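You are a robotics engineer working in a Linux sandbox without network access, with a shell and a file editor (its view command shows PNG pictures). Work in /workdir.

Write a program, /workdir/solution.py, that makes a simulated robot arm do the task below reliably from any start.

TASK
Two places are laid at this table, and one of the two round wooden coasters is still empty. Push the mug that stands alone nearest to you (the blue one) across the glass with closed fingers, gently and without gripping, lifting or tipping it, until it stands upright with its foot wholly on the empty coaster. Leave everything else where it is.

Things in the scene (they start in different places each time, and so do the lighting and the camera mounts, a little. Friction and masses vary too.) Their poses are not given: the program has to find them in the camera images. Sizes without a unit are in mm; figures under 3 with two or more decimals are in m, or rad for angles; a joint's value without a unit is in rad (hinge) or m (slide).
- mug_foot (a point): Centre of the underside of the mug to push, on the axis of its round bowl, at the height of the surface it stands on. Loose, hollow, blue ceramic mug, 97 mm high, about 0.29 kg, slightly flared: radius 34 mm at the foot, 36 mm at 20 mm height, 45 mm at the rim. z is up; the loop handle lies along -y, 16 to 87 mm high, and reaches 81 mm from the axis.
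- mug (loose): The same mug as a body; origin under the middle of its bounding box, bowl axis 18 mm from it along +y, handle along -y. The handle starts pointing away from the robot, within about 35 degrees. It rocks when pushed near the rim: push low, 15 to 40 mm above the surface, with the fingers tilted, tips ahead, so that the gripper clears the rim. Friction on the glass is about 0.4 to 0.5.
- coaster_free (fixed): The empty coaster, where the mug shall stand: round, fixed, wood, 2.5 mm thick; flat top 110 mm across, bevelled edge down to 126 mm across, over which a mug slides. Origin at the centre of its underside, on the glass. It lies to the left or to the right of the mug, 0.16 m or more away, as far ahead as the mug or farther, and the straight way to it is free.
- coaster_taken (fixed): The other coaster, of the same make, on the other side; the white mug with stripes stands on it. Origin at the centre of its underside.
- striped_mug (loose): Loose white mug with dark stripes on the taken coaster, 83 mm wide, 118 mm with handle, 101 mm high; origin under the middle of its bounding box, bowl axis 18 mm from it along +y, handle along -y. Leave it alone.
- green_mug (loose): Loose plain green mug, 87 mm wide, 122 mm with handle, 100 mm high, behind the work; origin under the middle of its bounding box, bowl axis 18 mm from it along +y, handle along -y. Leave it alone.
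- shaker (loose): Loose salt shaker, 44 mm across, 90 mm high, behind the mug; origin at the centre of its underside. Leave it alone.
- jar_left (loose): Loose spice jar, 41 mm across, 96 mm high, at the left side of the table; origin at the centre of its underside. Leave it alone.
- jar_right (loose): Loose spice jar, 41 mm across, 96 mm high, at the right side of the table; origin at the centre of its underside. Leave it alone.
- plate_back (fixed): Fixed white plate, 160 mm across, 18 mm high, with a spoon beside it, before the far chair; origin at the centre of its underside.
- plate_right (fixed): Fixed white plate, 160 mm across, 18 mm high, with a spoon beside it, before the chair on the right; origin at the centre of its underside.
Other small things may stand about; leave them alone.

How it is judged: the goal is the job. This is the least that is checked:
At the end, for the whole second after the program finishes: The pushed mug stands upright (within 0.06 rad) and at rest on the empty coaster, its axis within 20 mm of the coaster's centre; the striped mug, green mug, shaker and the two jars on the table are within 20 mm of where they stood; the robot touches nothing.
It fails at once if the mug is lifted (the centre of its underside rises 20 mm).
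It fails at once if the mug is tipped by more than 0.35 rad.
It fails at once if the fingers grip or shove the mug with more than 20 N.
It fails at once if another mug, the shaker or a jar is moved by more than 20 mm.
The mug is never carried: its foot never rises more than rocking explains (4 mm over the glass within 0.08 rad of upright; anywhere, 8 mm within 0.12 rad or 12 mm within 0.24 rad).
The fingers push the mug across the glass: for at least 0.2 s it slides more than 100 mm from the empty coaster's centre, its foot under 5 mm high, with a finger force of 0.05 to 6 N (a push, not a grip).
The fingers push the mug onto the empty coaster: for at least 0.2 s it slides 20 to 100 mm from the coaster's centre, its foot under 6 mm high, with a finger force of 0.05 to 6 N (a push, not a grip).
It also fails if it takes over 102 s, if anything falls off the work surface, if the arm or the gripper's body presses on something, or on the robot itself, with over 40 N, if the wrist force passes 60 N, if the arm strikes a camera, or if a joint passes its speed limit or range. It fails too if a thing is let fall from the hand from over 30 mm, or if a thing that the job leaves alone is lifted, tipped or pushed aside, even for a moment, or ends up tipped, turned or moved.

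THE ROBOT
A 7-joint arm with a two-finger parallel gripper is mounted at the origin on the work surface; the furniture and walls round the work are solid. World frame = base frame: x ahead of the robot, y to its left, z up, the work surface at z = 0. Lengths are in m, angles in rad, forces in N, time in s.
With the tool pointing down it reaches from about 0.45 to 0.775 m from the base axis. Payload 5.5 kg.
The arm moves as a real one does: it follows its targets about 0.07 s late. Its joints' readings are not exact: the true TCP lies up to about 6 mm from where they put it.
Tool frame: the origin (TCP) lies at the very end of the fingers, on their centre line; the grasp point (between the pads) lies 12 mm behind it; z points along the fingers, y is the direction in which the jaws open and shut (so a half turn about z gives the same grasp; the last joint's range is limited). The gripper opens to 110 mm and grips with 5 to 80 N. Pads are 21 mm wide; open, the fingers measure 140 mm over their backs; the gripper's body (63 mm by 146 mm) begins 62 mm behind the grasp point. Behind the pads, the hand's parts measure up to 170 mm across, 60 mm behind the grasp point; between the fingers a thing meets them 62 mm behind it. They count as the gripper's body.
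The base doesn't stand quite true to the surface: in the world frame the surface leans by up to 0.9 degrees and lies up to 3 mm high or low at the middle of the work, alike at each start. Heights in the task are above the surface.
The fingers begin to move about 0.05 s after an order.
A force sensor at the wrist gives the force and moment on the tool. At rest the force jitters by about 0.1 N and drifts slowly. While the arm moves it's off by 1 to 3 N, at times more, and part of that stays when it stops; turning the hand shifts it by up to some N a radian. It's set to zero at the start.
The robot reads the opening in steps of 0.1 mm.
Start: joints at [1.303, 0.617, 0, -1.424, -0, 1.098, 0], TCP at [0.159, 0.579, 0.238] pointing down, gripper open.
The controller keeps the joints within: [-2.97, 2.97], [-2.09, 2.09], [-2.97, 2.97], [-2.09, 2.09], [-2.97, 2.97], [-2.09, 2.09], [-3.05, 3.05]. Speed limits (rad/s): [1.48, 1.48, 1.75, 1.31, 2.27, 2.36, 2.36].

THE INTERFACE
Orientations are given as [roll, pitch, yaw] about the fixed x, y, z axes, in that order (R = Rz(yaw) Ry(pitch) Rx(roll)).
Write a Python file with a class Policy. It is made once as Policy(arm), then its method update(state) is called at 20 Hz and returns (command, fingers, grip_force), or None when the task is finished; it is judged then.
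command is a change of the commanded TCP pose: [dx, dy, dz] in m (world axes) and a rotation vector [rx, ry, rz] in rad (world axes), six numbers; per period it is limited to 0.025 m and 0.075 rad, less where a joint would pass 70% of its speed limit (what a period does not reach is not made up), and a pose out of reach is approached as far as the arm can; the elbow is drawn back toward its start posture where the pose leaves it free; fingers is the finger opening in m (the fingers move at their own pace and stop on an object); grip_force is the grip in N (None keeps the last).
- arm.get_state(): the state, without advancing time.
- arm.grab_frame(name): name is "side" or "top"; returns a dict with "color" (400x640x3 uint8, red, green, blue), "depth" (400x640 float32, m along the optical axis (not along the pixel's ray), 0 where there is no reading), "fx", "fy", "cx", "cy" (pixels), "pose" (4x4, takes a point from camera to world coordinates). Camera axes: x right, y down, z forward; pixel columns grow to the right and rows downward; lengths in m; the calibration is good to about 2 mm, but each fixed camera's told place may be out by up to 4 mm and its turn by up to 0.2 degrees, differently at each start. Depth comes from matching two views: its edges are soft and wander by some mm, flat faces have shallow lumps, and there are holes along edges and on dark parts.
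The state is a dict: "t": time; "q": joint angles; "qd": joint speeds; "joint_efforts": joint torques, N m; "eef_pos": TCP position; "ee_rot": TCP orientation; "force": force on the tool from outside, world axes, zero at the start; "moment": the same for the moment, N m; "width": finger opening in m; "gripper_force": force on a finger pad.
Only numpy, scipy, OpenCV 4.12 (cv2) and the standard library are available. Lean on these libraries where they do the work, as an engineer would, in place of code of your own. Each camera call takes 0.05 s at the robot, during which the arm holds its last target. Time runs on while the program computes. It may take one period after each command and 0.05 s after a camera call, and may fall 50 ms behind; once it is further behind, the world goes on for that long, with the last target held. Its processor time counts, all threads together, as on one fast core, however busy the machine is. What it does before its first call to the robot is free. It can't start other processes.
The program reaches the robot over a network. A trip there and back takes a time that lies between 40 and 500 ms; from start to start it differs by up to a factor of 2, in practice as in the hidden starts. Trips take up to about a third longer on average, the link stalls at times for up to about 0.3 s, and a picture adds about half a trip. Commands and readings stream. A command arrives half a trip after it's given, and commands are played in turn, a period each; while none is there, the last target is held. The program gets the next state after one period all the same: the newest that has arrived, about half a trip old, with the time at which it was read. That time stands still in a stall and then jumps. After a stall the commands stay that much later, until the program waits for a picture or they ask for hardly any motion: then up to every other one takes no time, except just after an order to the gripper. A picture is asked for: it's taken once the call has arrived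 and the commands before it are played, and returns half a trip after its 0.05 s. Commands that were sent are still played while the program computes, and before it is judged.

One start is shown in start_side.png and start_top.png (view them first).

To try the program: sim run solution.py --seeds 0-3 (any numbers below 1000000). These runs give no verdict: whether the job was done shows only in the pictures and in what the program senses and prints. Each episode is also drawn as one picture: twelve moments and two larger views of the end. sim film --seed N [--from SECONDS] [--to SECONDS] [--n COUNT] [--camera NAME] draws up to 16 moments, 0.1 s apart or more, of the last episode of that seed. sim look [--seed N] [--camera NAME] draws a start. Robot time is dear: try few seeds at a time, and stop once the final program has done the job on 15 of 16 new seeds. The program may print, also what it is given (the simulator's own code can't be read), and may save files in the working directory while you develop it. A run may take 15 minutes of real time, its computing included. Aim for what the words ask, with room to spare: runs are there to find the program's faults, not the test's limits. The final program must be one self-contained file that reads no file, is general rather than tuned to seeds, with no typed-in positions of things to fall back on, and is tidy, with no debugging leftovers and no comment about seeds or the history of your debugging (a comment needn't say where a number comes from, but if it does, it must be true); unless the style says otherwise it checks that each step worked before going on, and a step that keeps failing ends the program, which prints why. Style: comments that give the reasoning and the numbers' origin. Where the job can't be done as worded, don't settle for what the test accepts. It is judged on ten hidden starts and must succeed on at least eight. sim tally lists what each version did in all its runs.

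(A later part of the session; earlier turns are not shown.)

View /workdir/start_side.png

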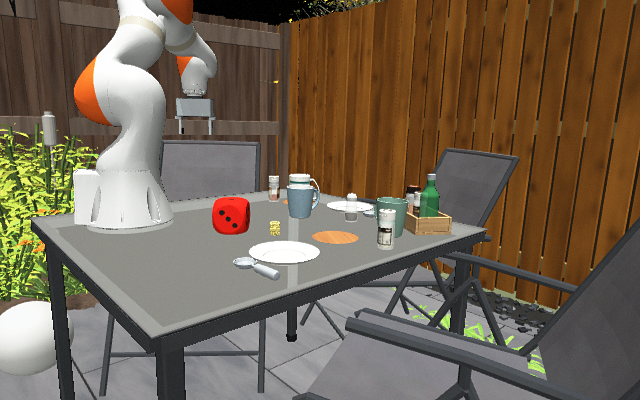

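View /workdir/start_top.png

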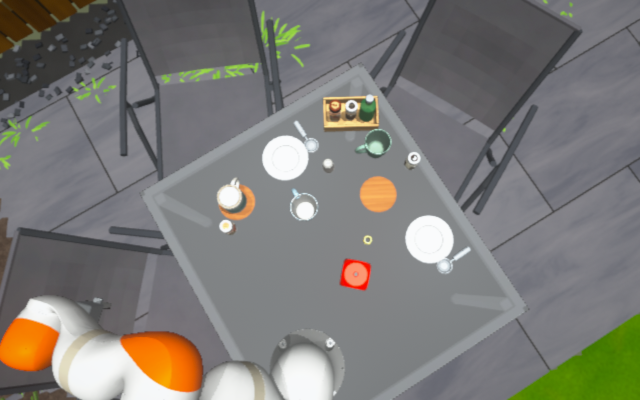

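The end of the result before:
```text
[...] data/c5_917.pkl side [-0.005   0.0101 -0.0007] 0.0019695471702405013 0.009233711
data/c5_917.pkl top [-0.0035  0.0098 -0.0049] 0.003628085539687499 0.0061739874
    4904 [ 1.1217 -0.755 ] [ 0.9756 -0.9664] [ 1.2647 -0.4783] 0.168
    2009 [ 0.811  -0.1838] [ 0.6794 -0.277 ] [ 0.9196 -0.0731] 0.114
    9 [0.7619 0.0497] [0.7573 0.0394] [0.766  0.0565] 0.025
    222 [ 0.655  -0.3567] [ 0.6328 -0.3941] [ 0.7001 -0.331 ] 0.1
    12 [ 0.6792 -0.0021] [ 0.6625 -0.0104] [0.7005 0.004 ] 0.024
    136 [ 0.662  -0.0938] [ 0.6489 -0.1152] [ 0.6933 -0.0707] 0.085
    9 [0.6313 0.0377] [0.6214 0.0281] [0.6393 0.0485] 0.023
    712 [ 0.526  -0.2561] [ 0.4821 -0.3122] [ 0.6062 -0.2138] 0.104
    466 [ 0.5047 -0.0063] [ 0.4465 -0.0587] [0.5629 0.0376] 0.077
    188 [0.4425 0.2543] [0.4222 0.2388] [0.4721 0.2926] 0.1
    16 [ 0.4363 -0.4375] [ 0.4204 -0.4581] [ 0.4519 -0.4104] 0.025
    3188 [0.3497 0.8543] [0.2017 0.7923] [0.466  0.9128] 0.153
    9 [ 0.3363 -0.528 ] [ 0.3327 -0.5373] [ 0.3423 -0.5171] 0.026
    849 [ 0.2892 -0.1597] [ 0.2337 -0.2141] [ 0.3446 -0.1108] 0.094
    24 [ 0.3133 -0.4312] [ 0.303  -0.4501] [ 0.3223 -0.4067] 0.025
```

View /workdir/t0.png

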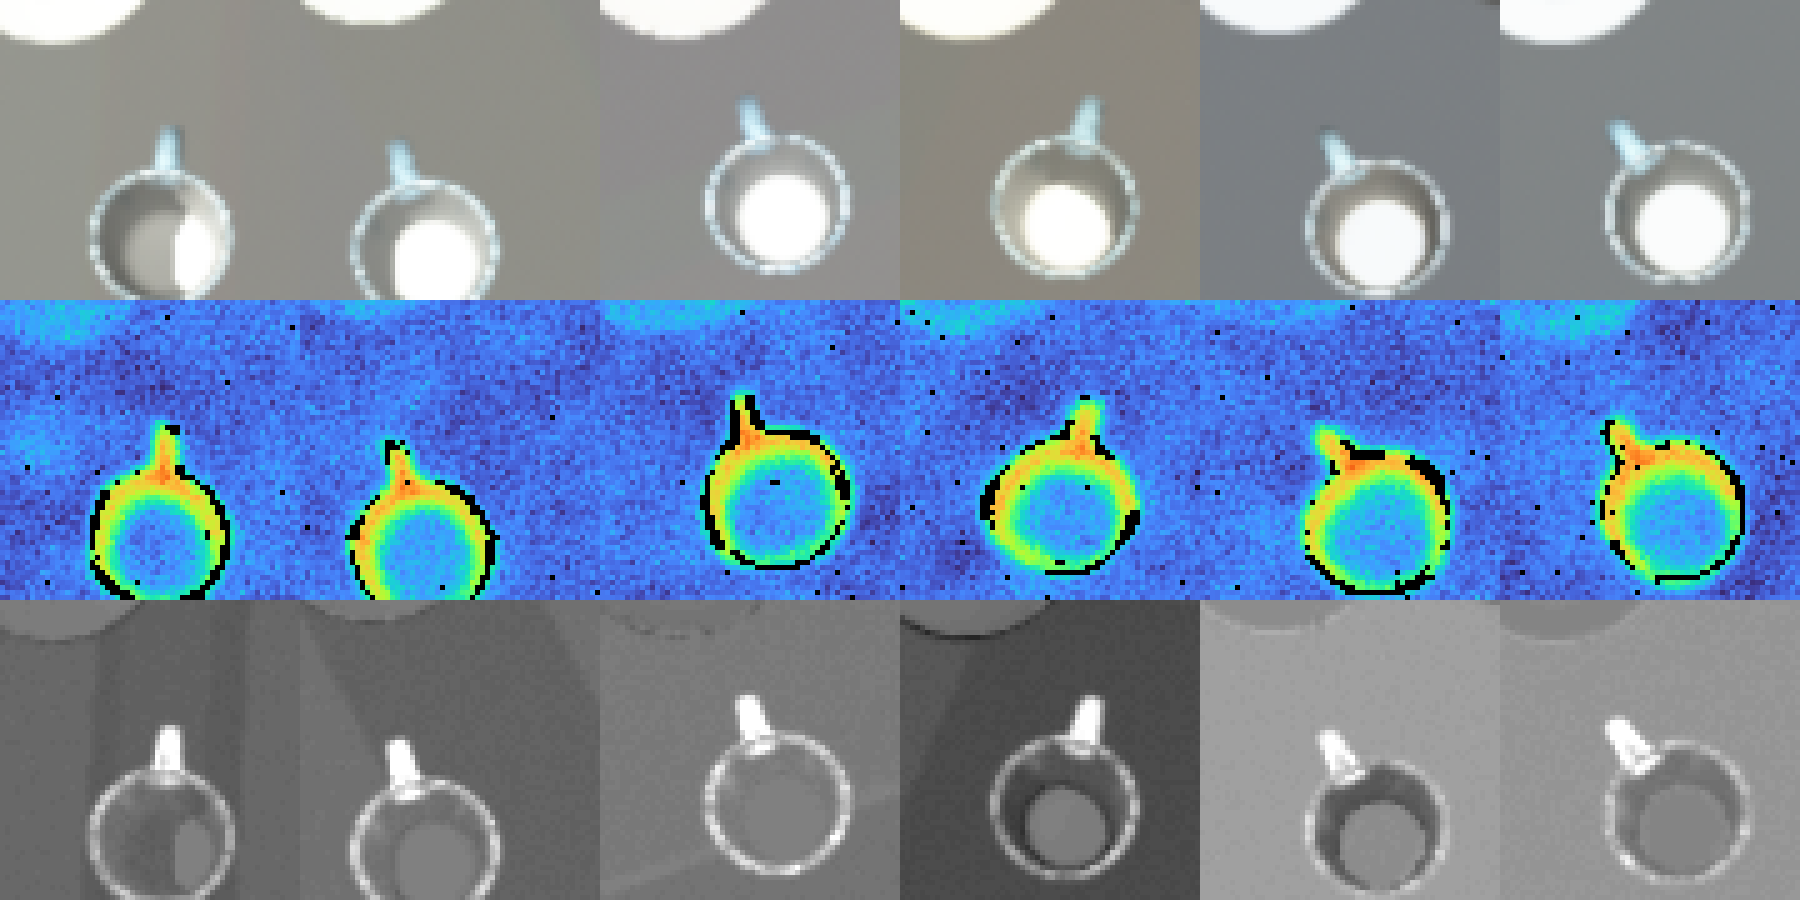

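```bash
cd /workdir; cat > per.py <<'E'
import cv2
import numpy as np
from scipy import ndimage
from scipy.optimize import least_squares
from scipy.spatial.transform import Rotation, Slerp
cv2.setNumThreads(1)
MUG_HEIGHT=.097; RIM_RADIUS=.045; COASTER_RADIUS=.063; COASTER_HEIGHT=.0025
class Failure(Exception): pass
def unit(a): return np.array([np.cos(a),np.sin(a)])
def cloud(frame):
    v, u = np.indices(frame["depth"].shape, dtype=np.float32)
    d = np.where(frame["depth"] > 0, frame["depth"], np.nan)
    p = np.dstack([(u - frame["cx"]) / frame["fx"] * d, (v - frame["cy"]) / frame["fy"] * d, d])
    return p @ frame["pose"][:3, :3].T + frame["pose"][:3, 3]
def sample(frame, image, points):
    p = (points - frame["pose"][:3, 3]) @ frame["pose"][:3, :3]
    u = frame["fx"] * p[..., 0] / p[..., 2] + frame["cx"]
    v = frame["fy"] * p[..., 1] / p[..., 2] + frame["cy"]
    return ndimage.map_coordinates(image, [v, u], order=1, mode="nearest")
class Table:
    def __init__(self, pts):
        p = pts[(np.abs(pts[..., 2]) < 0.025) & (np.abs(np.hypot(pts[...,0],pts[...,1])-.55) < 0.25)&(pts[...,0]>0)][::10]
        a = np.c_[p[:, :2], np.ones(len(p))]
        self.coef = least_squares(lambda c: a @ c - p[:, 2], np.zeros(3), loss="cauchy", f_scale=0.004).x
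    def z(self, xy): return xy[..., :2] @ self.coef[:2] + self.coef[2]
    def at(self, xy, h): return np.concatenate([xy, (self.z(xy) + h)[..., None]], -1)
    def on_plane(self, frame, uv, h):
        rays = np.c_[(uv[:, 0] - frame["cx"]) / frame["fx"], (uv[:, 1] - frame["cy"]) / frame["fy"], np.ones(len(uv))] @ frame["pose"][:3, :3].T
        eye = frame["pose"][:3, 3]
        s = (self.z(eye) + h - eye[2]) / (rays[:, 2] - rays[:, :2] @ self.coef[:2])
        return eye[:2] + s[:, None] * rays[:, :2]
def find_coaster(frame, table, height):
    rgb=frame['color'].astype(np.float32)
    wood=(rgb[...,0]-rgb[...,2]>50)&(rgb[...,0]>rgb[...,1]+10)
    lab,n=ndimage.label(wood); out=[]
    for i,size in enumerate(np.bincount(lab.ravel())[1:],1):
        if size<300: continue
        m=lab==i
        xy=table.on_plane(frame,np.argwhere(m)[:,::-1],.001)
        c=xy.mean(0); r=np.linalg.norm(xy-c,axis=1)
        out.append((c,r.mean()*1.5,r.max(),np.nanmedian(height[m])))
    return out
def grid(c,half,step):
    k=np.arange(-half,half+step/2,step)
    return c+np.stack(np.meshgrid(k,k),-1).reshape(-1,2)
def find_rim(frame,table,guess,reach,base=0):
    rgb=frame['color'].astype(np.float32); img=2*rgb[...,2]-rgb[...,0]
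    spokes=unit(np.linspace(0,2*np.pi,48,endpoint=False)).T
    for half,step in ((reach,.002),(.002,.0005)):
        cs=grid(guess,half,step)
        i,r,o=[sample(frame,img,table.at(cs[:,None]+spokes*(.0435+d),MUG_HEIGHT+base)) for d in (-.0055,0,.0055)]
        ridge=r-np.maximum(i,o)
        score=np.clip(ridge,0,60).mean(1)
        b=score.argmax(); guess=cs[b]
    return guess,score[b],(ridge[b]>10).mean()
def find_handle(frame,table,c):
    rgb=frame['color'].astype(np.float32); img=rgb[...,2]-rgb[...,0]
    a=np.linspace(-np.pi,np.pi,120,endpoint=False)
    s=sample(frame,img,table.at(c+unit(a).T[:,None]*np.linspace(.054,.07,5)[:,None],.083)).mean(1)
    s=ndimage.gaussian_filter1d(s,1.5,mode='wrap')
    return a[s.argmax()],s.max()-np.median(s)
def mug_candidates(frame,table,pts,height):
    tall=(height>.035)&(height<.125)
    tall=ndimage.binary_closing(tall,np.ones((3,3)))
    lab,n=ndimage.label(tall); out=[]
    for i,size in enumerate(np.bincount(lab.ravel())[1:],1):
        if not 150<size<1000: continue
        c=np.nanmean(pts[lab==i],0)[:2]
        if .35<np.hypot(*c)<.8: out.append(c)
    return out
E
cat > t.py <<'E'
from per import *
import pickle,glob,time
np.set_printoptions(precision=4,suppress=True)
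for fn in sorted(glob.glob('data/c*')):
  d=pickle.load(open(fn,'rb')); print(fn)
  for f in d['top'][:2]:
    t=time.time();P=cloud(f);T=Table(P);h=P[...,2]-T.z(P)
    print(' ',T.coef,[(c,round(a,4),round(b,4),round(z,3)) for c,a,b,z in find_coaster(f,T,h) if abs(z)<.01])
    for c in mug_candidates(f,T,P,h):
        m,s,k=find_rim(f,T,c,.03); print('     ',c,m,round(s,1),round(k,2),np.round(find_handle(f,T,m),2))
    print(time.time()-t)
E
python3 t.py 2>&1 | sed 's/np.float64//g;s/array//g'
```

```text
data/c0_881.pkl
  [0.0039 0.0072 0.0025] [(([0.5489, 0.225 ]), (0.0643), (0.0647), (0.001)), (([ 0.5206, -0.2405]), (0.0708), (0.0793), (0.003))]
      [ 0.7514 -0.2184] [ 0.7254 -0.2254] 20.2 0.6 [ 1.41 23.4 ]
      [ 0.6621 -0.36  ] [ 0.6481 -0.388 ] 5.1 0.1 [-1.2   4.86]
      [ 0.5288 -0.2572] [ 0.5318 -0.2652] 4.6 0.17 [-0.26 22.26]
      [ 0.5006 -0.0029] [ 0.4706 -0.0069] 40.4 0.77 [-0.1 38.6]
      [0.4619 0.2822] [0.4479 0.3082] 5.2 0.1 [0.68 3.38]
0.1440105438232422
  [0.0044 0.0074 0.002 ] [(([0.5489, 0.225 ]), (0.0643), (0.0647), (-0.0)), (([ 0.5206, -0.2407]), (0.0708), (0.0792), (0.006))]
      [ 0.7589 -0.2092] [ 0.7304 -0.2262] 18.7 0.65 [ 1.47 21.7 ]
      [ 0.6622 -0.3607] [ 0.6477 -0.3882] 5.1 0.12 [-1.2   4.79]
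      [ 0.5292 -0.2565] [ 0.5317 -0.265 ] 4.6 0.17 [-0.89 22.79]
      [ 0.4988 -0.0002] [ 0.4708 -0.0072] 40.2 0.77 [-0.1  38.73]
0.0986642837524414
data/c1_880.pkl
  [-0.0007  0.0073 -0.0014] [(([0.5713, 0.222 ]), (0.0643), (0.0647), (0.003)), (([ 0.5117, -0.2307]), (0.07), (0.0789), (-0.001))]
      [ 0.7338 -0.2316] [ 0.7178 -0.2326] 28.4 0.69 [ 1.36 22.7 ]
      [ 0.6767 -0.354 ] [ 0.6552 -0.3745] 4.9 0.12 [-1.62  5.85]
      [ 0.5339 -0.2429] [ 0.5334 -0.2509] 3.0 0.12 [ 0.52 21.95]
      [0.4802 0.0254] [0.4612 0.0154] 42.3 0.88 [ 0.26 38.3 ]
      [0.4483 0.2756] [0.4783 0.2851] 5.3 0.08 [1.47 5.43]
0.11704206466674805
  [ 0.0002  0.0076 -0.0017] [(([0.5712, 0.2219]), (0.0643), (0.0647), (0.004)), (([ 0.5116, -0.2308]), (0.07), (0.0788), (0.002))]
      [ 0.7327 -0.23  ] [ 0.7177 -0.2325] 28.2 0.69 [ 1.36 22.78]
      [ 0.6761 -0.3505] [ 0.7041 -0.3455] 5.0 0.1 [-0.94  3.08]
      [ 0.5332 -0.2422] [ 0.5332 -0.2507] 3.1 0.12 [ 0.52 22.27]
      [0.4843 0.024 ] [0.4613 0.015 ] 42.5 0.88 [ 0.26 38.16]
      [0.4502 0.2757] [0.4802 0.2797] 5.6 0.1 [1.52 5.39]
0.10394978523254395
data/c2_885.pkl
  [-0.0007  0.0044  0.0017] [(([ 0.5533, -0.3014]), (0.0634), (0.0638), (0.0)), (([0.5215, 0.1964]), (0.0693), (0.0802), (0.002))]
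      [ 0.6594 -0.3647] [ 0.6314 -0.3712] 4.4 0.08 [-0.84  3.7 ]
      [0.5317 0.216 ] [0.5542 0.186 ] 1.6 0.06 [2.93 2.93]
      [ 0.5177 -0.0109] [ 0.4912 -0.0199] 43.5 0.83 [ 0.31 38.37]
0.07985329627990723
  [0.0006 0.0047 0.0012] [(([ 0.5532, -0.3014]), (0.0634), (0.0638), (-0.001)), (([0.5215, 0.1963]), (0.0694), (0.0801), (0.003))]
      [ 0.6586 -0.3631] [ 0.6326 -0.3756] 4.3 0.08 [-0.84  4.34]
      [0.5307 0.2131] [0.5542 0.1861] 1.6 0.06 [2.93 2.83]
      [ 0.5158 -0.0053] [ 0.4908 -0.0198] 43.4 0.85 [ 0.31 38.  ]
0.08441305160522461
data/c3_883.pkl
  [0.0016 0.0089 0.0021] [(([ 0.5684, -0.2757]), (0.0643), (0.0645), (0.001)), (([0.5446, 0.2637]), (0.0719), (0.0787), (0.001))]
      [ 0.7276 -0.2512] [ 0.7146 -0.2562] 21.2 0.6 [ 1.31 18.61]
      [ 0.6553 -0.3692] [ 0.6283 -0.3672] 5.6 0.1 [-1.31  5.33]
      [0.5567 0.2798] [0.5587 0.2813] 4.0 0.12 [ 0.52 13.19]
      [ 0.5111 -0.0036] [ 0.4901 -0.0096] 40.9 0.83 [-0.26 40.24]
0.09063124656677246
  [0.0015 0.0087 0.0021] [(([ 0.5683, -0.2756]), (0.0644), (0.0646), (0.0)), (([0.5446, 0.2637]), (0.072), (0.0787), (0.002))]
      [ 0.7288 -0.2515] [ 0.7148 -0.256 ] 21.2 0.6 [ 1.31 18.61]
      [ 0.659  -0.3707] [ 0.667  -0.3447] 5.4 0.08 [ 1.05 12.3 ]
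      [ 0.6564 -0.0819] [ 0.6299 -0.0529] 1.1 0.04 [1.31 8.33]
      [0.5576 0.2767] [0.5581 0.2797] 3.9 0.08 [ 0.73 15.36]
      [ 0.5151 -0.0049] [ 0.4901 -0.0094] 41.1 0.81 [-0.26 40.58]
      [0.4349 0.2885] [0.4084 0.3   ] 5.6 0.1 [2.51 0.47]
0.11683487892150879
data/c4_920.pkl
  [-0.0009  0.007   0.0037] [(([0.5627, 0.2521]), (0.0748), (0.0762), (0.003)), (([ 0.5357, -0.3   ]), (0.0636), (0.0639), (0.0))]
      [ 0.7505 -0.2454] [ 0.7285 -0.2524] 14.9 0.46 [1.62 5.86]
      [ 0.6479 -0.3544] [ 0.6199 -0.3594] 4.5 0.08 [-0.42  1.67]
      [0.5733 0.2529] [0.5773 0.2669] 3.5 0.1 [ 0.73 16.33]
      [ 0.4972 -0.0109] [ 0.4732 -0.0189] 41.6 0.85 [ 0.47 21.58]
0.08929061889648438
  [-0.0022  0.0087  0.0045] [(([0.5628, 0.2521]), (0.0748), (0.0761), (0.002)), (([ 0.5358, -0.3001]), (0.0636), (0.0639), (-0.0))]
      [ 0.756  -0.2398] [ 0.7285 -0.2533] 14.8 0.42 [1.62 6.11]
      [ 0.6476 -0.3544] [ 0.6771 -0.3629] 4.7 0.08 [-0.47  0.9 ]
      [0.5738 0.2546] [0.5758 0.2631] 3.3 0.1 [ 0.37 24.71]
      [ 0.4963 -0.0116] [ 0.4733 -0.0191] 41.6 0.85 [ 0.47 21.47]
      [0.4532 0.2496] [0.4252 0.2526] 5.4 0.1 [1.05 0.28]
0.10390305519104004
data/c5_917.pkl
  [-0.0029  0.0076 -0.0032] [(([0.5827, 0.2411]), (0.064), (0.0644), (0.004)), (([ 0.5095, -0.2491]), (0.0748), (0.0789), (0.003))]
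      [ 0.7301 -0.2227] [ 0.7121 -0.2282] 24.6 0.69 [ 1.26 14.6 ]
      [ 0.6532 -0.3559] [ 0.6772 -0.3739] 5.2 0.1 [0.42 2.03]
      [ 0.5247 -0.2561] [ 0.5242 -0.2381] 2.0 0.04 [ 0.73 19.61]
      [ 0.5102 -0.0051] [ 0.4872 -0.0196] 40.7 0.77 [ 0.58 30.  ]
      [0.4424 0.2538] [0.4684 0.2693] 5.5 0.1 [1.47 0.83]
0.10357141494750977
  [-0.0022  0.0072 -0.0034] [(([0.5827, 0.241 ]), (0.064), (0.0644), (0.002)), (([ 0.5095, -0.2491]), (0.0748), (0.0788), (0.004))]
      [ 0.7265 -0.2245] [ 0.712 -0.228] 24.5 0.69 [ 1.26 14.24]
      [ 0.6549 -0.3537] [ 0.6769 -0.3742] 5.1 0.1 [-2.46  2.11]
      [ 0.5223 -0.2568] [ 0.5248 -0.2328] 2.3 0.04 [ 0.68 22.87]
      [ 0.5104 -0.0077] [ 0.4874 -0.0197] 40.8 0.77 [ 0.58 30.03]
      [0.4402 0.2549] [0.4667 0.2719] 5.4 0.1 [1.41 0.69]
0.11289000511169434
```

```bash
cd /workdir; cat > k.py <<'E'
import numpy as np
from scipy.spatial.transform import Rotation as R, Slerp
np.set_printoptions(precision=2,suppress=True)
ax=np.array([[0,0,1],[0,1,0],[0,0,1],[0,-1,0],[0,0,1],[0,1,0],[0,0,1.]]);L=[.36,0,.42,0,.4,0,.284]
q0=np.array([1.303,.6173,0,-1.4244,0,1.0983,0])
def fk(q):
    M=np.eye(3);p=np.zeros(3);o=[];z=[]
    for i in range(7):
        o.append(p);z.append(M@ax[i]);M=M@R.from_rotvec(ax[i]*q[i]).as_matrix();p=p+M[:,2]*L[i]
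    return p,M,np.array([np.r_[np.cross(a,p-b),a] for a,b in zip(z,o)]).T
p0,M0,_=fk(q0);print(p0,R.from_matrix(M0).as_euler('xyz'))
def ik(q,p,M):
    for _ in range(10):
        a,B,J=fk(q);Ji=np.linalg.pinv(J);N=np.eye(7)-Ji@J
        q=q+Ji@np.r_[p-a,R.from_matrix(M@B.T).as_rotvec()]+N@np.r_[0,0,-q[2],0,0,0,0]*.5
    return q
def att(h,t,roll,s):
    u=np.array([np.cos(h),np.sin(h),0]);z=np.sin(t)*u-[0,0,np.cos(t)];y=s*np.cross(u,[0,0,1])
    return R.from_rotvec(u*roll).as_matrix()@np.c_[np.cross(y,z),y,z]
for m,g in (((.461,.015),(.571,.222)),((.47,0),(.47,.22)),((.49,-.02),(.553,-.3)),((.46,0),(.58,-.22))):
  m=np.array(m);g=np.array(g);u=(g-m)/np.linalg.norm(g-m);h=np.arctan2(u[1],u[0])
  for s in (1,-1):
    M=att(h,.61,-.12*np.sign(u[1]),s);q=q0;sl=Slerp([0,1],R.from_matrix([M0,M]));a=np.r_[m-.075*u,.17];Q=[]
    for f in np.linspace(0,1,30):
        r=np.interp(f,[0,1],[.6,np.hypot(*a[:2])]);th=np.interp(f,[0,1],[1.303,np.arctan2(a[1],a[0])])
        q=ik(q,np.r_[r*np.cos(th),r*np.sin(th),p0[2]+f*(.17-p0[2])],sl(f).as_matrix());Q.append(q)
    print(m,g,s,'turn',R.from_matrix(M@M0.T).magnitude().round(2),'max',abs(np.array(Q)).max(0),'step',abs(np.diff(Q,axis=0)).max(0)*29)
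    for p in (np.r_[m-.075*u,.02],np.r_[(m+g)/2-.045*u,.02],np.r_[g-.045*u,.02]):
        q=ik(q,p,M);print('    ',q)
E
python3 k.py
```

```text
[0.16 0.58 0.24] [-3.14  0.   -1.84]
Traceback (most recent call last):
  File "/workdir/k.py", line 27, in <module>
    print(m,g,s,'turn',R.from_matrix(M@M0.T).magnitude().round(2),'max',abs(np.array(Q)).max(0),'step',abs(np.diff(Q,axis=0)).max(0)*29)
                       ^^^^^^^^^^^^^^^^^^^^^^^^^^^^^^^^^^^^^^^
AttributeError: 'float' object has no attribute 'round'
```

```bash
cd /workdir; sed -i 's/R.from_matrix(M@M0.T).magnitude().round(2)/round(R.from_matrix(M@M0.T).magnitude(),2)/' k.py; python3 k.py
```

```text
[0.16 0.58 0.24] [-3.14  0.   -1.84]
[0.46 0.01] [0.57 0.22] 1 turn 2.97 max [1.3  0.62 0.66 2.3  1.33 1.1  5.63] step [11.9   1.32 16.46  1.59 13.08  6.96 18.32]
     [-0.53  0.82  0.02 -2.16  1.48  0.6  -6.21]
     [-0.15  0.84  0.02 -2.09  1.79  0.52 -6.13]
     [ 0.1   0.87  0.01 -1.94  1.85  0.44 -5.93]
[0.46 0.01] [0.57 0.22] -1 turn 0.64 max [1.3  0.62 0.   2.19 1.03 1.1  2.49] step [2.12 0.65 0.03 1.28 2.46 1.25 4.01]
     [-0.53  0.82  0.02 -2.16  1.48  0.6  -3.07]
     [-0.15  0.84  0.02 -2.09  1.79  0.52 -2.99]
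     [ 0.1   0.87  0.01 -1.94  1.85  0.44 -2.79]
[0.47 0.  ] [0.47 0.22] 1 turn 2.85 max [1.3  0.62 0.   1.82 0.69 1.1  0.58] step [1.89 0.21 0.03 0.55 1.01 0.37 1.1 ]
     [-0.5   0.92  0.01 -1.79  0.82  0.84  0.36]
     [-0.24  0.88  0.03 -1.93  1.08  0.69  0.33]
     [ 0.01  0.87  0.02 -1.96  1.31  0.61  0.34]
[0.47 0.  ] [0.47 0.22] -1 turn 0.69 max [1.3  0.62 0.   1.9  0.71 1.1  2.56] step [1.97 0.6  0.01 1.14 1.52 1.2  3.43]
     [-0.5   0.92  0.01 -1.79  0.82  0.84 -2.79]
     [-0.24  0.88  0.03 -1.93  1.08  0.69 -2.81]
     [ 0.01  0.87  0.02 -1.96  1.31  0.61 -2.81]
[ 0.49 -0.02] [ 0.55 -0.3 ] 1 turn 0.76 max [1.3  0.64 0.   1.95 0.83 1.18 0.7 ] step [1.05 0.21 0.01 1.04 1.53 0.65 1.35]
     [ 0.48  0.88 -0.02 -1.92 -1.06  0.71 -0.34]
     [ 0.11  0.87 -0.03 -1.94 -1.39  0.58 -0.37]
     [-0.2   0.91 -0.01 -1.82 -1.52  0.49 -0.55]
[ 0.49 -0.02] [ 0.55 -0.3 ] -1 turn 2.71 max [1.3  0.62 0.   1.95 0.83 1.1  2.47] step [1.   0.4  0.09 0.86 1.12 0.81 2.71]
     [ 0.48  0.88 -0.02 -1.92 -1.06  0.71  2.8 ]
     [ 0.11  0.87 -0.03 -1.94 -1.39  0.58  2.77]
     [-0.2   0.91 -0.01 -1.82 -1.52  0.49  2.59]
[0.46 0.  ] [ 0.58 -0.22] 1 turn 0.95 max [1.3  0.62 0.   2.18 1.01 1.14 0.73] step [0.97 0.31 0.01 1.21 2.09 0.73 1.5 ]
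     [ 0.56  0.82 -0.02 -2.15 -1.44  0.61 -0.09]
     [ 0.17  0.84 -0.02 -2.08 -1.77  0.52 -0.17]
     [-0.1   0.88 -0.02 -1.92 -1.83  0.43 -0.38]
[0.46 0.  ] [ 0.58 -0.22] -1 turn 2.45 max [1.3  0.62 0.   2.18 1.01 1.1  2.5 ] step [0.81 0.54 0.08 1.11 1.29 0.98 2.82]
     [ 0.56  0.82 -0.02 -2.15 -1.44  0.61  3.05]
     [ 0.17  0.84 -0.02 -2.08 -1.77  0.52  2.97]
     [-0.1   0.88 -0.02 -1.92 -1.83  0.43  2.76]
```

```bash
cd /workdir; cat per.py > p1.py; cat >> p1.py <<'E'
import pickle,os
np.set_printoptions(precision=4,suppress=True)
def attitude(h,tilt,roll): return Rotation.from_euler("ZXY",[h,roll,-tilt])*Rotation.from_euler("x",np.pi)
class Policy:
    def __init__(s,arm):
        s.arm=arm; s.gen=s.run(); s.log=[]; s.fr=[]
    def update(s,st):
        s.st=st; s.log.append(st)
        try: c=next(s.gen)
        except StopIteration:
            pickle.dump((s.log,s.fr),open('/workdir/data/r_%d.pkl'%os.getpid(),'wb')); print('pid',os.getpid()); return None
        return c,0.,20.
    def go(s,p,R):
        d=np.r_[p-s.p,(R*s.R.inv()).as_rotvec()]; s.p,s.R=p,R; return d
    def move(s,p,ang,T,polar=False):
        p0,a0=s.p.copy(),s.ang.copy(); n=int(T*20)
        for k in range(1,n+1):
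            f=(1-np.cos(np.pi*k/n))/2; q=p0+f*(p-p0)
            if polar:
                q[:2]=np.interp(f,[0,1],[np.hypot(*p0[:2]),np.hypot(*p[:2])])*unit(np.interp(f,[0,1],[np.arctan2(p0[1],p0[0]),np.arctan2(p[1],p[0])]))
            s.ang=a0+f*(ang-a0)
            yield s.go(q,attitude(*s.ang))
    def look(s,side=False):
        for _ in range(4): yield np.zeros(6)
        s.f=s.arm.grab_frame('top'); st=s.arm.get_state()
        s.fr.append((s.f,s.arm.grab_frame('side') if side else None,st,s.p.copy(),s.ang.copy()))
        print('t',round(st['t'],2),'err',st['eef_pos']-s.p,round((Rotation.from_euler('xyz',st['ee_rot'])*s.R.inv()).magnitude(),4),'F',st['force'].round(1),'q',st['q'].round(2))
    def run(s):
        s.p=s.st['eef_pos'].copy(); s.R=Rotation.from_euler('xyz',s.st['ee_rot']); s.ang=np.array([s.st['ee_rot'][2],0,0])
        yield from s.look()
        f=s.f;P=cloud(f);T=Table(P);h=P[...,2]-T.z(P)
        g=[c for c,a,b,z in find_coaster(f,T,h) if abs(z)<.01 and abs(a-.064)<.003 and b<.068][0]
        m=max([find_rim(f,T,c,.04) for c in mug_candidates(f,T,P,h)],key=lambda r:r[1])[0]
        u=(g-m)/np.linalg.norm(g-m); hd=np.arctan2(u[1],u[0]); sg=np.sign(hd)
        if hd>0: hd-=2*np.pi
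        ang=np.array([hd,.61,.12*sg]); print(m,g,ang)
        yield from s.move(T.at(m-.075*u,.16),ang,5,True)
        yield from s.look(True)
        yield from s.move(T.at(m-.075*u,.022),ang,2.5)
        yield from s.look(True)
        for i in range(20):
            d=np.linalg.norm(g-m); u=(g-m)/d
            if d<.006 or abs((np.arctan2(u[1],u[0])-hd+np.pi)%(2*np.pi)-np.pi)>.5: break
            yield from s.move(T.at(m-.052*u,.022),ang,.7 if i else 1.2)
            step=min(.025,d)
            yield from s.move(T.at(m+(step-.046)*u,.022),ang,1.3)
            yield from s.look(i%4==0)
            m2,sc,k=find_rim(s.f,T,m+step*u,.016)
            n=np.array([-u[1],u[0]])
            print('   moved',((m2-m)@u*1e3).round(1),((m2-m)@n*1e3).round(1),'rel',((m2-s.p[:2])@u*1e3).round(1),round(sc),round(k,2),np.round(find_handle(s.f,T,m2),2),'d',np.linalg.norm(g-m2).round(4))
            m=m2
        yield from s.move(s.p-np.r_[.03*unit(hd),0],ang,1)
        yield from s.move(s.p+[0,0,.14],ang,2)
        yield from s.look(True)
        print(find_rim(s.f,T,m,.016,.0025),g)
E
sim run p1.py --seeds 1-2; ls pics
```

```text
seed 1: ran (59.03 s, 0.05 s of it while the program computed)
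  peaks (forces smoothed over 0.04 s; joint_speed as a share of its limit): {'wrist_N': 1.21, 'joint_speed': 0.17}
  printed:
    t 0.73 err [-0.  0.  0.] 0.0 F [-0.  0.  0.] q [ 1.3   0.62  0.   -1.42  0.    1.1   0.  ]
    [ 0.49   -0.0092] [ 0.5683 -0.2757] [-1.2849  0.61   -0.12  ]
    t 6.73 err [0. 0. 0.] 0.0 F [-0.1  0.8  0. ] q [ 0.67  0.64 -0.27 -1.82 -0.52  0.98 -1.1 ]
    t 10.84 err [0. 0. 0.] 0.0 F [0.3 0.5 0.3] q [ 0.7   0.94 -0.3  -1.79 -0.5   0.74 -0.98]
    t 14.94 err [-0.  0. -0.] 0.0 F [-0.2  1.2  0.1] q [ 0.64  0.95 -0.36 -1.81 -0.5   0.67 -1.07]
       moved 22.6 0.7 rel 43.6 45 0.88 [-0.21 40.44] d 0.2552
    t 18.6 err [ 0.  0. -0.] 0.0001 F [-0.1  1.1  0.4] q [ 0.61  0.95 -0.39 -1.81 -0.5   0.64 -1.1 ]
       moved 22.6 0.7 rel 43.6 42 0.81 [-0.16 39.87] d 0.2326
    t 21.55 err [ 0.  0. -0.] 0.0001 F [0.  1.2 0.4] q [ 0.58  0.96 -0.41 -1.81 -0.5   0.61 -1.14]
       moved 22.4 1.8 rel 43.4 38 0.77 [-0.16 37.9 ] d 0.2102
    t 24.47 err [ 0.  0. -0.] 0.0001 F [-0.   1.2  0.3] q [ 0.55  0.97 -0.42 -1.8  -0.5   0.59 -1.18]
       moved 22.1 0.8 rel 43.1 41 0.77 [-0.1  38.47] d 0.1881
    t 27.38 err [ 0.  0. -0.] 0.0001 F [0.1 1.2 0.4] q [ 0.51  0.97 -0.44 -1.79 -0.5   0.57 -1.21]
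       moved 22.0 0.3 rel 43.0 36 0.73 [-0.1  38.72] d 0.1661
    t 31.01 err [ 0.  0. -0.] 0.0001 F [0.2 1.5 0.4] q [ 0.48  0.98 -0.45 -1.78 -0.49  0.54 -1.25]
       moved 21.4 -0.0 rel 42.4 40 0.73 [-0.1  38.44] d 0.1448
    t 33.92 err [ 0.  0. -0.] 0.0001 F [-0.2  1.2  0.5] q [ 0.45  0.99 -0.46 -1.77 -0.49  0.52 -1.29]
       moved 21.4 -0.0 rel 42.4 39 0.73 [-0.1  39.09] d 0.1234
    t 36.86 err [ 0.  0. -0.] 0.0001 F [-0.   1.1  0.5] q [ 0.41  0.99 -0.47 -1.76 -0.49  0.51 -1.32]
       moved 20.3 -0.3 rel 41.3 36 0.71 [-0.1  40.65] d 0.1031
    t 39.79 err [-0.      0.0001 -0.    ] 0.0001 F [-0.2  1.8  0.4] q [ 0.38  1.   -0.48 -1.75 -0.48  0.49 -1.36]
       moved 17.5 4.7 rel 38.5 32 0.71 [-0.05 38.38] d 0.0858
    t 43.39 err [-0.  0. -0.] 0.0001 F [-0.2  1.   0. ] q [ 0.34  1.01 -0.48 -1.71 -0.47  0.49 -1.4 ]
       moved 16.0 3.5 rel 37.0 29 0.67 [ 0.05 39.53] d 0.0699
    t 46.36 err [-0.  0. -0.] 0.0 F [-0.5  1.3  0.7] q [ 0.31  1.02 -0.48 -1.69 -0.47  0.49 -1.43]
       moved 13.5 10.0 rel 34.5 33 0.73 [ 0.31 37.87] d 0.0573
    t 49.27 err [ 0.  0. -0.] 0.0 F [0.  1.1 0.7] q [ 0.27  1.04 -0.47 -1.63 -0.46  0.51 -1.46]
       moved 20.0 2.4 rel 41.0 29 0.6 [ 0.47 44.32] d 0.0374
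    t 52.19 err [ 0.  0. -0.] 0.0 F [0.1 1.1 0.6] q [ 0.23  1.04 -0.47 -1.62 -0.46  0.5  -1.49]
       moved 20.1 5.1 rel 41.1 29 0.62 [ 0.63 46.74] d 0.018
    t 56.8 err [-0. -0.  0.] 0.0 F [0.2 0.6 0.1] q [ 0.28  0.75 -0.45 -1.68 -0.48  0.72 -1.59]
    (array([ 0.5747, -0.2588]), np.float32(28.78833), np.float64(0.6041666666666666)) [ 0.5683 -0.2757]
    pid 1084
seed 2: ran (41.55 s)
  peaks (forces smoothed over 0.04 s; joint_speed as a share of its limit): {'wrist_N': 1.95, 'joint_speed': 0.37}
  printed:
    t 0.64 err [ 0. -0.  0.] 0.0 F [ 0.  -0.   0.1] q [ 1.3   0.62 -0.   -1.42  0.    1.1  -0.  ]
    [ 0.4707 -0.0068] [0.549  0.2251] [-5.0379  0.61    0.12  ]
    t 6.48 err [ 0. -0.  0.] 0.0001 F [-0.2  0.3  0.1] q [-0.41  0.6  -0.14 -1.87  0.76  1.08  0.89]
    t 10.42 err [ 0. -0.  0.] 0.0001 F [-0.4 -0.   0.1] q [-0.61  0.9   0.11 -1.84  0.71  0.79  0.8 ]
    t 14.36 err [-0. -0. -0.] 0.0001 F [-0.5 -0.8  0.1] q [-0.62  0.91  0.26 -1.87  0.65  0.68  0.93]
       moved 26.6 -1.6 rel 47.6 40 0.79 [-0.16 38.9 ] d 0.2181
    t 17.78 err [ 0. -0. -0.] 0.0001 F [-0.8 -0.7  0.1] q [-0.61  0.92  0.33 -1.86  0.61  0.63  1.01]
       moved 26.3 -2.2 rel 47.3 37 0.75 [-0.21 38.83] d 0.1918
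    t 20.75 err [-0. -0. -0.] 0.0001 F [-0.8 -0.7  0.1] q [-0.59  0.93  0.37 -1.86  0.58  0.59  1.07]
       moved 26.2 -2.2 rel 47.2 39 0.81 [-0.31 39.66] d 0.1656
    t 23.58 err [ 0. -0. -0.] 0.0001 F [-0.7 -0.9  0.7] q [-0.57  0.94  0.41 -1.85  0.56  0.56  1.14]
       moved 26.1 -1.8 rel 47.1 36 0.75 [-0.37 39.51] d 0.1396
    t 26.41 err [ 0. -0. -0.] 0.0001 F [-0.5 -0.9  0.5] q [-0.53  0.95  0.44 -1.84  0.54  0.53  1.19]
       moved 25.4 -3.0 rel 46.4 38 0.77 [-0.42 40.51] d 0.1143
    t 29.85 err [ 0.     -0.0001 -0.    ] 0.0001 F [-1.2 -1.6  0.9] q [-0.49  0.97  0.46 -1.82  0.52  0.51  1.25]
       moved 22.6 -4.8 rel 43.6 34 0.71 [-0.52 40.88] d 0.0918
    t 32.74 err [-0. -0. -0.] 0.0001 F [-1.  -0.7 -0.2] q [-0.46  0.98  0.47 -1.79  0.51  0.5   1.3 ]
       moved 19.5 -10.3 rel 40.5 36 0.73 [-0.73 39.26] d 0.0731
    t 35.65 err [-0. -0. -0.] 0.0001 F [-0.8 -1.   0.7] q [-0.41  0.99  0.47 -1.74  0.49  0.5   1.35]
       moved 15.9 -14.6 rel 36.9 31 0.73 [-1.1  35.12] d 0.059
    t 39.48 err [-0.  0.  0.] 0.0 F [-0.4  0.1 -0.3] q [-0.46  0.68  0.46 -1.79  0.51  0.75  1.45]
    (array([0.5596, 0.1666]), np.float32(29.226004), np.float64(0.75)) [0.549  0.2251]
    pid 1085
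seed 1 drawn, picture: /workdir/pics/film_8_1.png
seed 2 drawn, picture: /workdir/pics/film_8_2.png
2 run
film_8_1.png
film_8_2.png
```

View /workdir/pics/film_8_2.png

```bash
cd /workdir; cat > v3.py <<'E'
import pickle,sys
from per import *
rows=[];rs=[]
for fn in sys.argv[1:]:
    log,fr=pickle.load(open(fn,'rb'));T=[];S=[]
    def crop(f,p,hw,k,dep=False):
        q=(p-f['pose'][:3,3])@f['pose'][:3,:3];u=f['fx']*q[0]/q[2]+f['cx'];v=f['fy']*q[1]/q[2]+f['cy']
        im=f['color'][...,::-1]
        if dep:
            im=cv2.applyColorMap(np.nan_to_num(np.clip(cloud(f)[...,2]/.25*255,0,255)).astype(np.uint8),cv2.COLORMAP_TURBO)
        c=cv2.resize(cv2.getRectSubPix(np.ascontiguousarray(im),(2*hw,2*hw),(float(u),float(v))),None,fx=k,fy=k,interpolation=cv2.INTER_CUBIC)
        cv2.circle(c,(hw*k,hw*k),3,(0,0,255),-1);return c
    rows.append(np.hstack([crop(fr[i][0],fr[i][3],45,4) for i in (1,2,5,-2)]+[crop(fr[2][0],fr[2][3],45,4,1)]))
    ss=[x for x in fr if x[1] is not None][:5]
    rows.append(np.hstack([crop(x[1],x[3],36,5) for x in ss]))
cv2.imwrite('t0.png',np.vstack(rows))
E
python3 v3.py data/r_1084.pkl data/r_1085.pkl; sim film --help
```

View /workdir/t0.png

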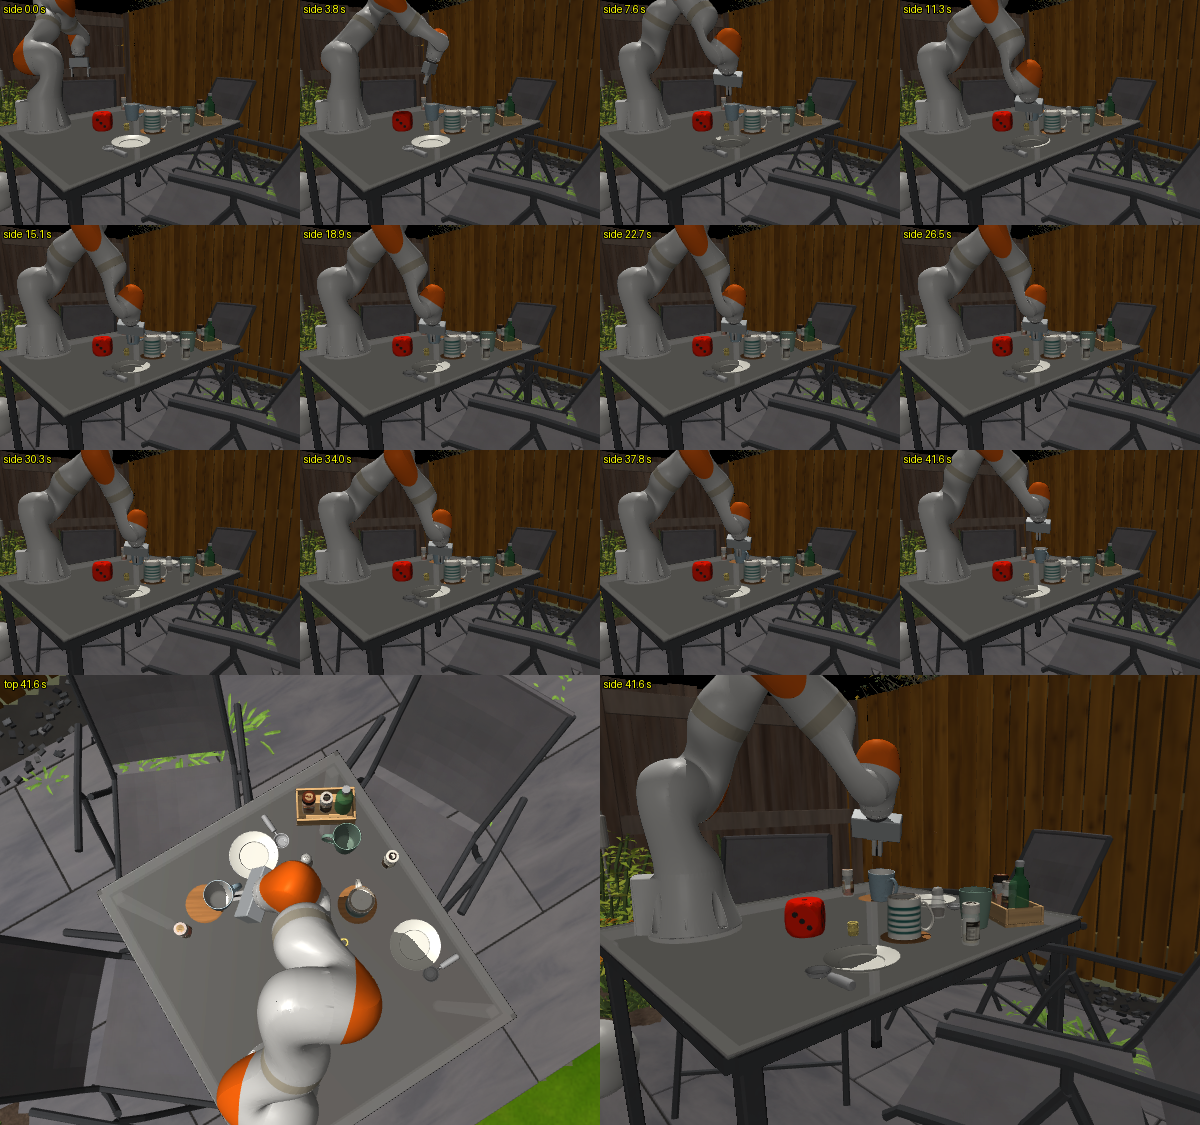

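```text
usage: sim film [-h] [--seed SEED] [--from START] [--to STOP] [--n N]
                [--camera CAMERA]

options:
  -h, --help       show this help message and exit
  --seed SEED
  --from START
  --to STOP
  --n N
  --camera CAMERA
```

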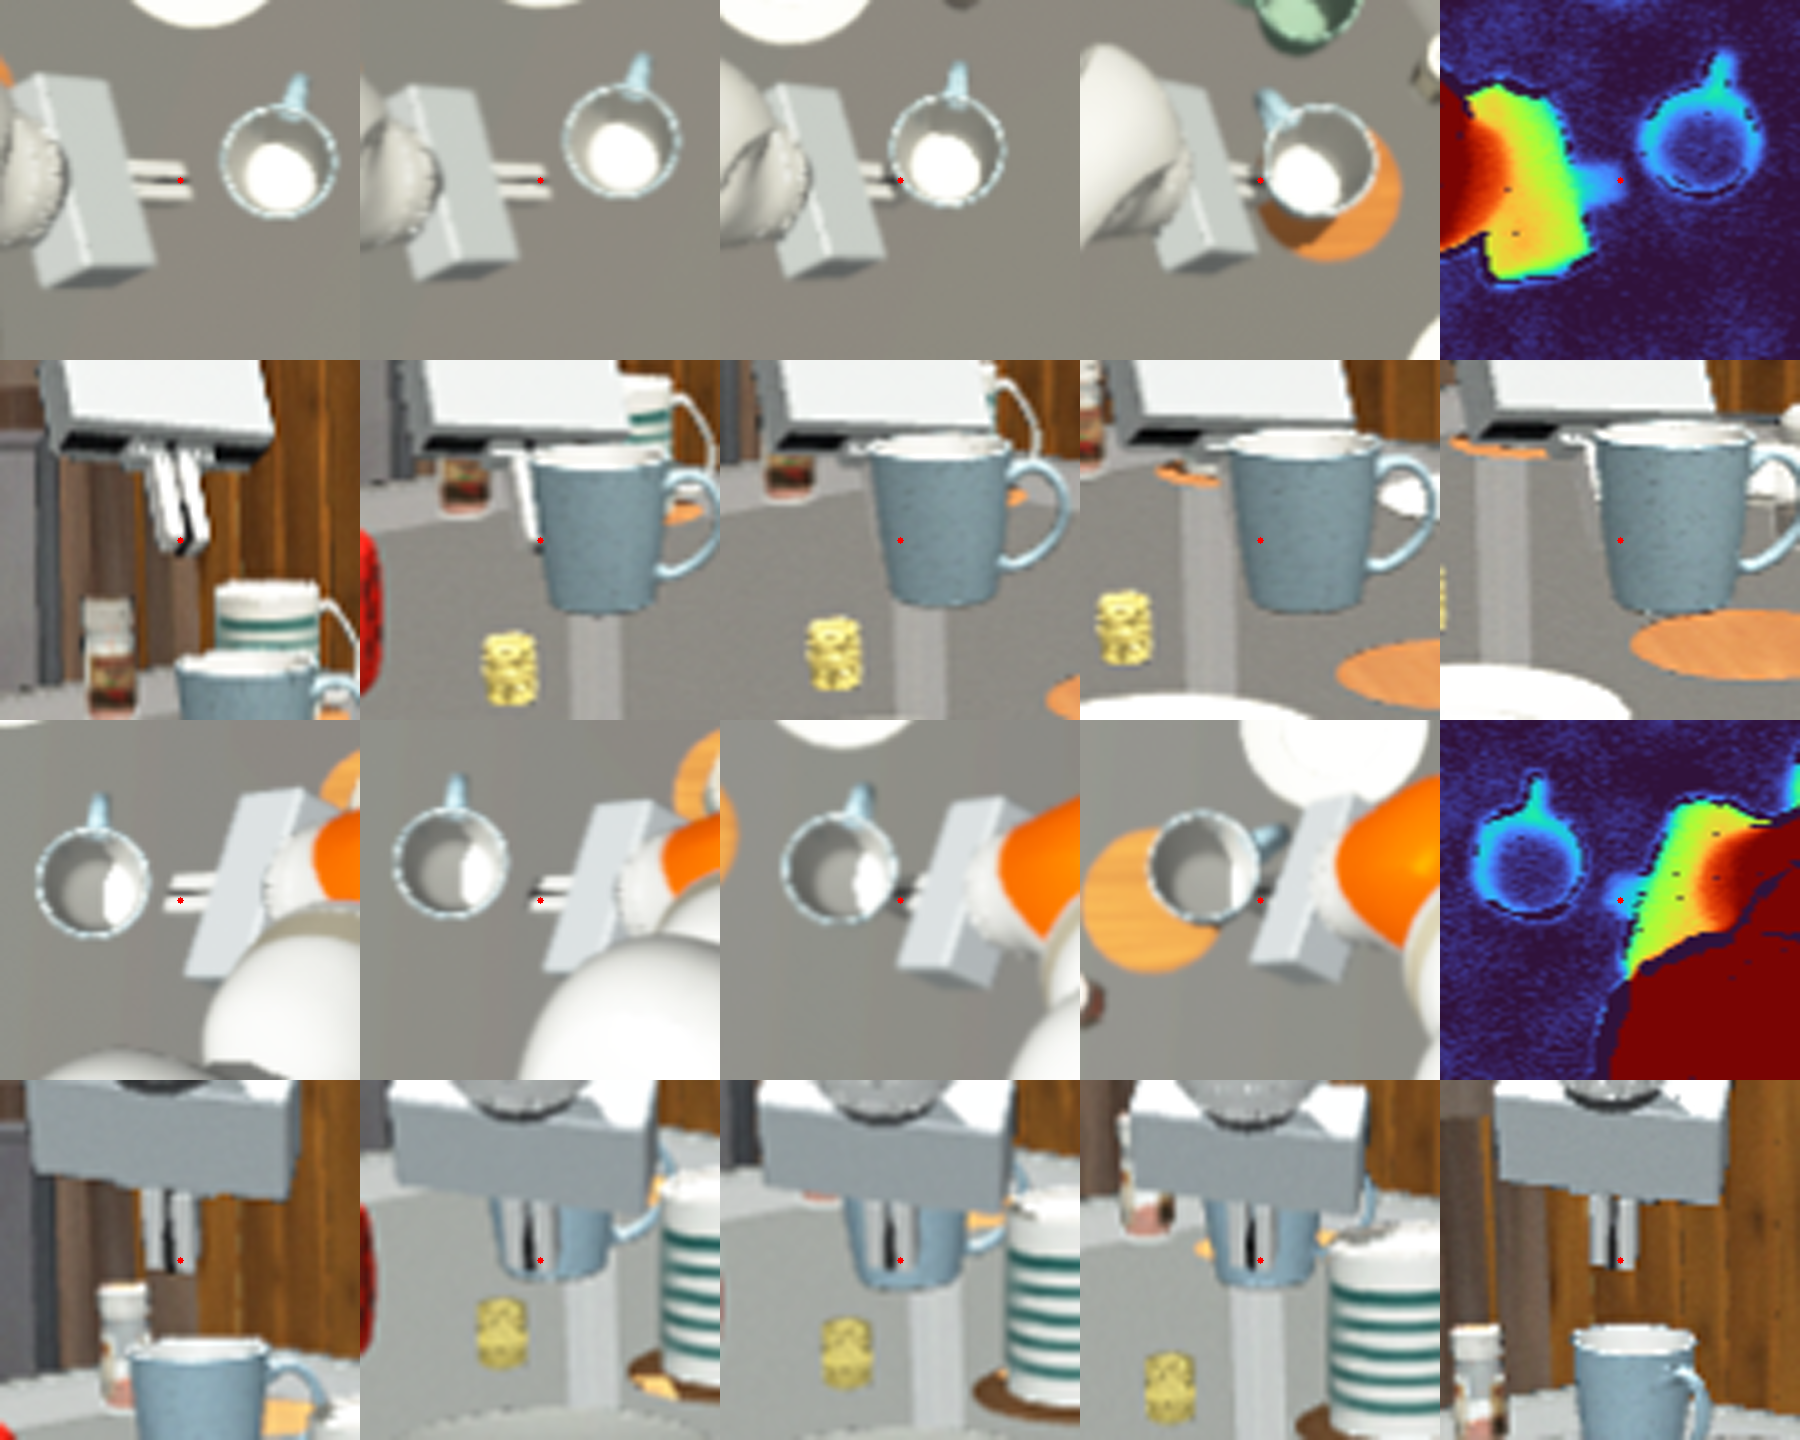

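```bash
cd /workdir; cat > t2.py <<'E'
import pickle,sys
from p1 import *
for fn in ('data/r_1084.pkl','data/r_1085.pkl'):
    log,fr=pickle.load(open(fn,'rb'))
    for f,sd,st,p,ang in fr[1:4]:
        R=attitude(*ang); n=np.r_[-np.sin(ang[0]),np.cos(ang[0]),0]
        g=f['color'].astype(np.float32).mean(2)
        off=np.arange(-.016,.0161,.0005)
        line=p+R.apply([[.0105,0,-z] for z in np.linspace(.010,.035,6)])
        I=lambda d: sample(f,g,line[None]+(off[:,None,None]+d)*n).mean(1)
        s=np.minimum(I(.008),I(-.008))-I(0); print('seam',off[s.argmax()].round(4),s.max().round(), s[::4].round())
    for f,sd,st,p,ang in fr[1:2]:
      for k in (f,sd):
        q=attitude(*ang).inv().apply(cloud(k).reshape(-1,3)-p); q=q[(abs(q[:,0])<.1)&(abs(q[:,1])<.1)]
        for z in np.arange(0,.26,.02):
            w=q[(-q[:,2]>z)&(-q[:,2]<z+.02)]
            if len(w)>10: print(round(z,2),len(w),np.percentile(w[:,0],[10,50,90]).round(3),np.percentile(w[:,1],[2,98]).round(3))
        print()
    print(np.array([np.linalg.norm(s['force']) for s in log[::10]]).round(1), log[-1]['width'],log[-1]['gripper_force'])
E
python3 t2.py
```

```text
seam -0.006 123.0 [ -91. -126. -100.  -44.   60.  123.  100.   44.  -60. -123. -105.  -82.
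  -69.  -46.  -16.   -4.   -0.]
seam -0.0055 121.0 [ -88. -115.  -91.  -37.   39.  115.   91.   37.  -39. -116.  -99.  -79.
  -70.  -38.   -9.   -3.   -0.]
seam -0.0055 42.0 [-31. -39. -28.  -3.  21.  39.  24. -18. -48. -69. -45. -12.  -4.  -6.
  -8.  -7.  -6.]
0.0 24 [-0.034 -0.001  0.006] [-0.013  0.047]
0.02 39 [-0.012  0.004  0.009] [-0.005  0.051]
0.04 35 [-0.008  0.003  0.008] [-0.03   0.059]
0.06 52 [-0.016  0.008  0.013] [-0.08   0.066]
0.08 138 [-0.01   0.016  0.02 ] [-0.093  0.069]
0.1 240 [0.009 0.019 0.022] [-0.068  0.071]
0.12 260 [-0.004  0.019  0.023] [-0.075  0.071]
0.14 310 [-0.007  0.015  0.024] [-0.065  0.071]
0.16 86 [-0.005  0.027  0.038] [-0.061  0.045]
0.18 104 [0.014 0.038 0.048] [-0.081  0.049]
0.2 140 [0.024 0.046 0.052] [-0.044  0.051]
0.22 87 [0.037 0.05  0.061] [-0.052  0.055]
0.24 41 [0.052 0.068 0.084] [-0.061  0.072]

0.0 61 [0.003 0.012 0.017] [-0.014  0.017]
0.02 57 [0.004 0.013 0.016] [-0.015  0.017]
0.04 91 [0.002 0.012 0.017] [-0.033  0.028]
0.06 350 [-0.003  0.021  0.032] [-0.063  0.067]
0.08 226 [0.014 0.031 0.035] [-0.066  0.07 ]
0.1 217 [0.011 0.029 0.035] [-0.068  0.071]
0.12 147 [0.021 0.027 0.031] [-0.07   0.068]
0.14 137 [0.013 0.029 0.039] [-0.055  0.056]
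0.16 161 [0.012 0.038 0.049] [-0.032  0.043]
0.18 157 [0.005 0.04  0.051] [-0.021  0.052]
0.2 176 [0.013 0.046 0.056] [-0.027  0.056]
0.22 282 [0.022 0.057 0.078] [-0.049  0.056]
0.24 292 [0.027 0.071 0.093] [-0.054  0.058]

[0.  0.  1.  0.6 1.6 0.6 1.5 1.1 1.5 1.1 1.1 0.8 1.2 0.8 0.8 0.7 1.  0.7
 0.7 1.1 0.6 1.5 1.1 0.5 0.7 1.5 1.4 0.8 0.3 0.8 0.7 1.1 0.5 1.1 1.3 1.2
 0.5 0.7 1.2 1.1 1.2 0.7 0.8 1.5 1.5 0.4 0.5 2.3 1.1 1.1 0.4 1.5 1.9 1.3
 0.6 0.9 1.9 1.9 0.6 0.8 0.8 1.8 1.1 0.6 1.  1.4 1.5 0.9 1.  1.2 0.7 1.1
 0.9 0.9 1.9 1.3 0.8 0.7 0.8 0.8 0.7] 0.00042600000000000005 0.0
seam -0.0005 129.0 [ -58.  -84.  -95. -104. -123.  -35.   53.  103.  123.   35.  -53. -103.
 -124.  -89.  -81.  -55.  -24.]
seam -0.0005 119.0 [ -50.  -77.  -77.  -99. -105.  -13.   60.   99.  105.   13.  -60. -109.
 -116.  -90.  -73.  -50.  -23.]
seam -0.0015 54.0 [-11. -28. -48. -62. -41.  -4.  25.  51.  41.   4. -25. -51. -45. -27.
  -9.   4.  14.]
0.0 18 [-0.004  0.011  0.016] [-0.012  0.022]
0.02 34 [0.006 0.015 0.018] [-0.014  0.035]
0.04 28 [0.004 0.016 0.021] [-0.043  0.074]
0.06 44 [0.012 0.018 0.025] [-0.065  0.076]
0.08 125 [0.02  0.027 0.031] [-0.068  0.074]
0.1 175 [0.023 0.028 0.031] [-0.066  0.07 ]
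0.12 150 [0.024 0.029 0.031] [-0.066  0.072]
0.14 110 [0.012 0.029 0.037] [-0.061  0.066]
0.16 51 [0.028 0.041 0.046] [-0.043  0.048]
0.18 61 [0.036 0.05  0.054] [-0.034  0.044]
0.2 77 [0.046 0.055 0.058] [-0.033  0.034]
0.22 71 [0.051 0.057 0.061] [-0.032  0.029]
0.24 70 [0.051 0.061 0.063] [-0.029  0.053]

0.0 49 [-0.016 -0.014 -0.01 ] [-0.016  0.015]
0.02 63 [-0.016 -0.012 -0.007] [-0.017  0.044]
0.04 67 [-0.016 -0.01  -0.002] [-0.017  0.055]
0.06 67 [-0.025 -0.019 -0.011] [-0.076  0.06 ]
0.08 239 [-0.03  -0.027 -0.023] [-0.067  0.066]
0.1 297 [-0.03  -0.027 -0.023] [-0.064  0.067]
0.12 317 [-0.029 -0.026 -0.021] [-0.074  0.066]
0.14 396 [-0.029 -0.021  0.001] [-0.072  0.063]
0.16 103 [-0.047 -0.037 -0.014] [-0.052  0.037]
0.18 160 [-0.054 -0.048 -0.029] [-0.041  0.041]
0.2 209 [-0.057 -0.05  -0.031] [-0.04   0.046]
0.22 176 [-0.06  -0.053 -0.031] [-0.049  0.049]
0.24 218 [-0.083 -0.063 -0.036] [-0.061  0.052]

[0.  0.  0.9 2.  1.4 0.9 1.7 1.8 0.4 0.9 0.8 0.4 0.4 0.8 0.5 0.8 0.5 0.3
 0.5 0.4 0.7 1.1 0.8 0.3 0.6 1.5 1.6 0.7 0.5 0.4 1.2 1.  0.7 0.7 1.4 1.4
 0.7 0.5 0.9 1.2 1.1 0.5 0.6 1.2 2.3 0.6 0.4 2.3 1.2 1.1 0.8 0.6 1.3 1.4
 0.2 0.5 1.2 1.4 0.7] 0.00042600000000000005 0.0
```

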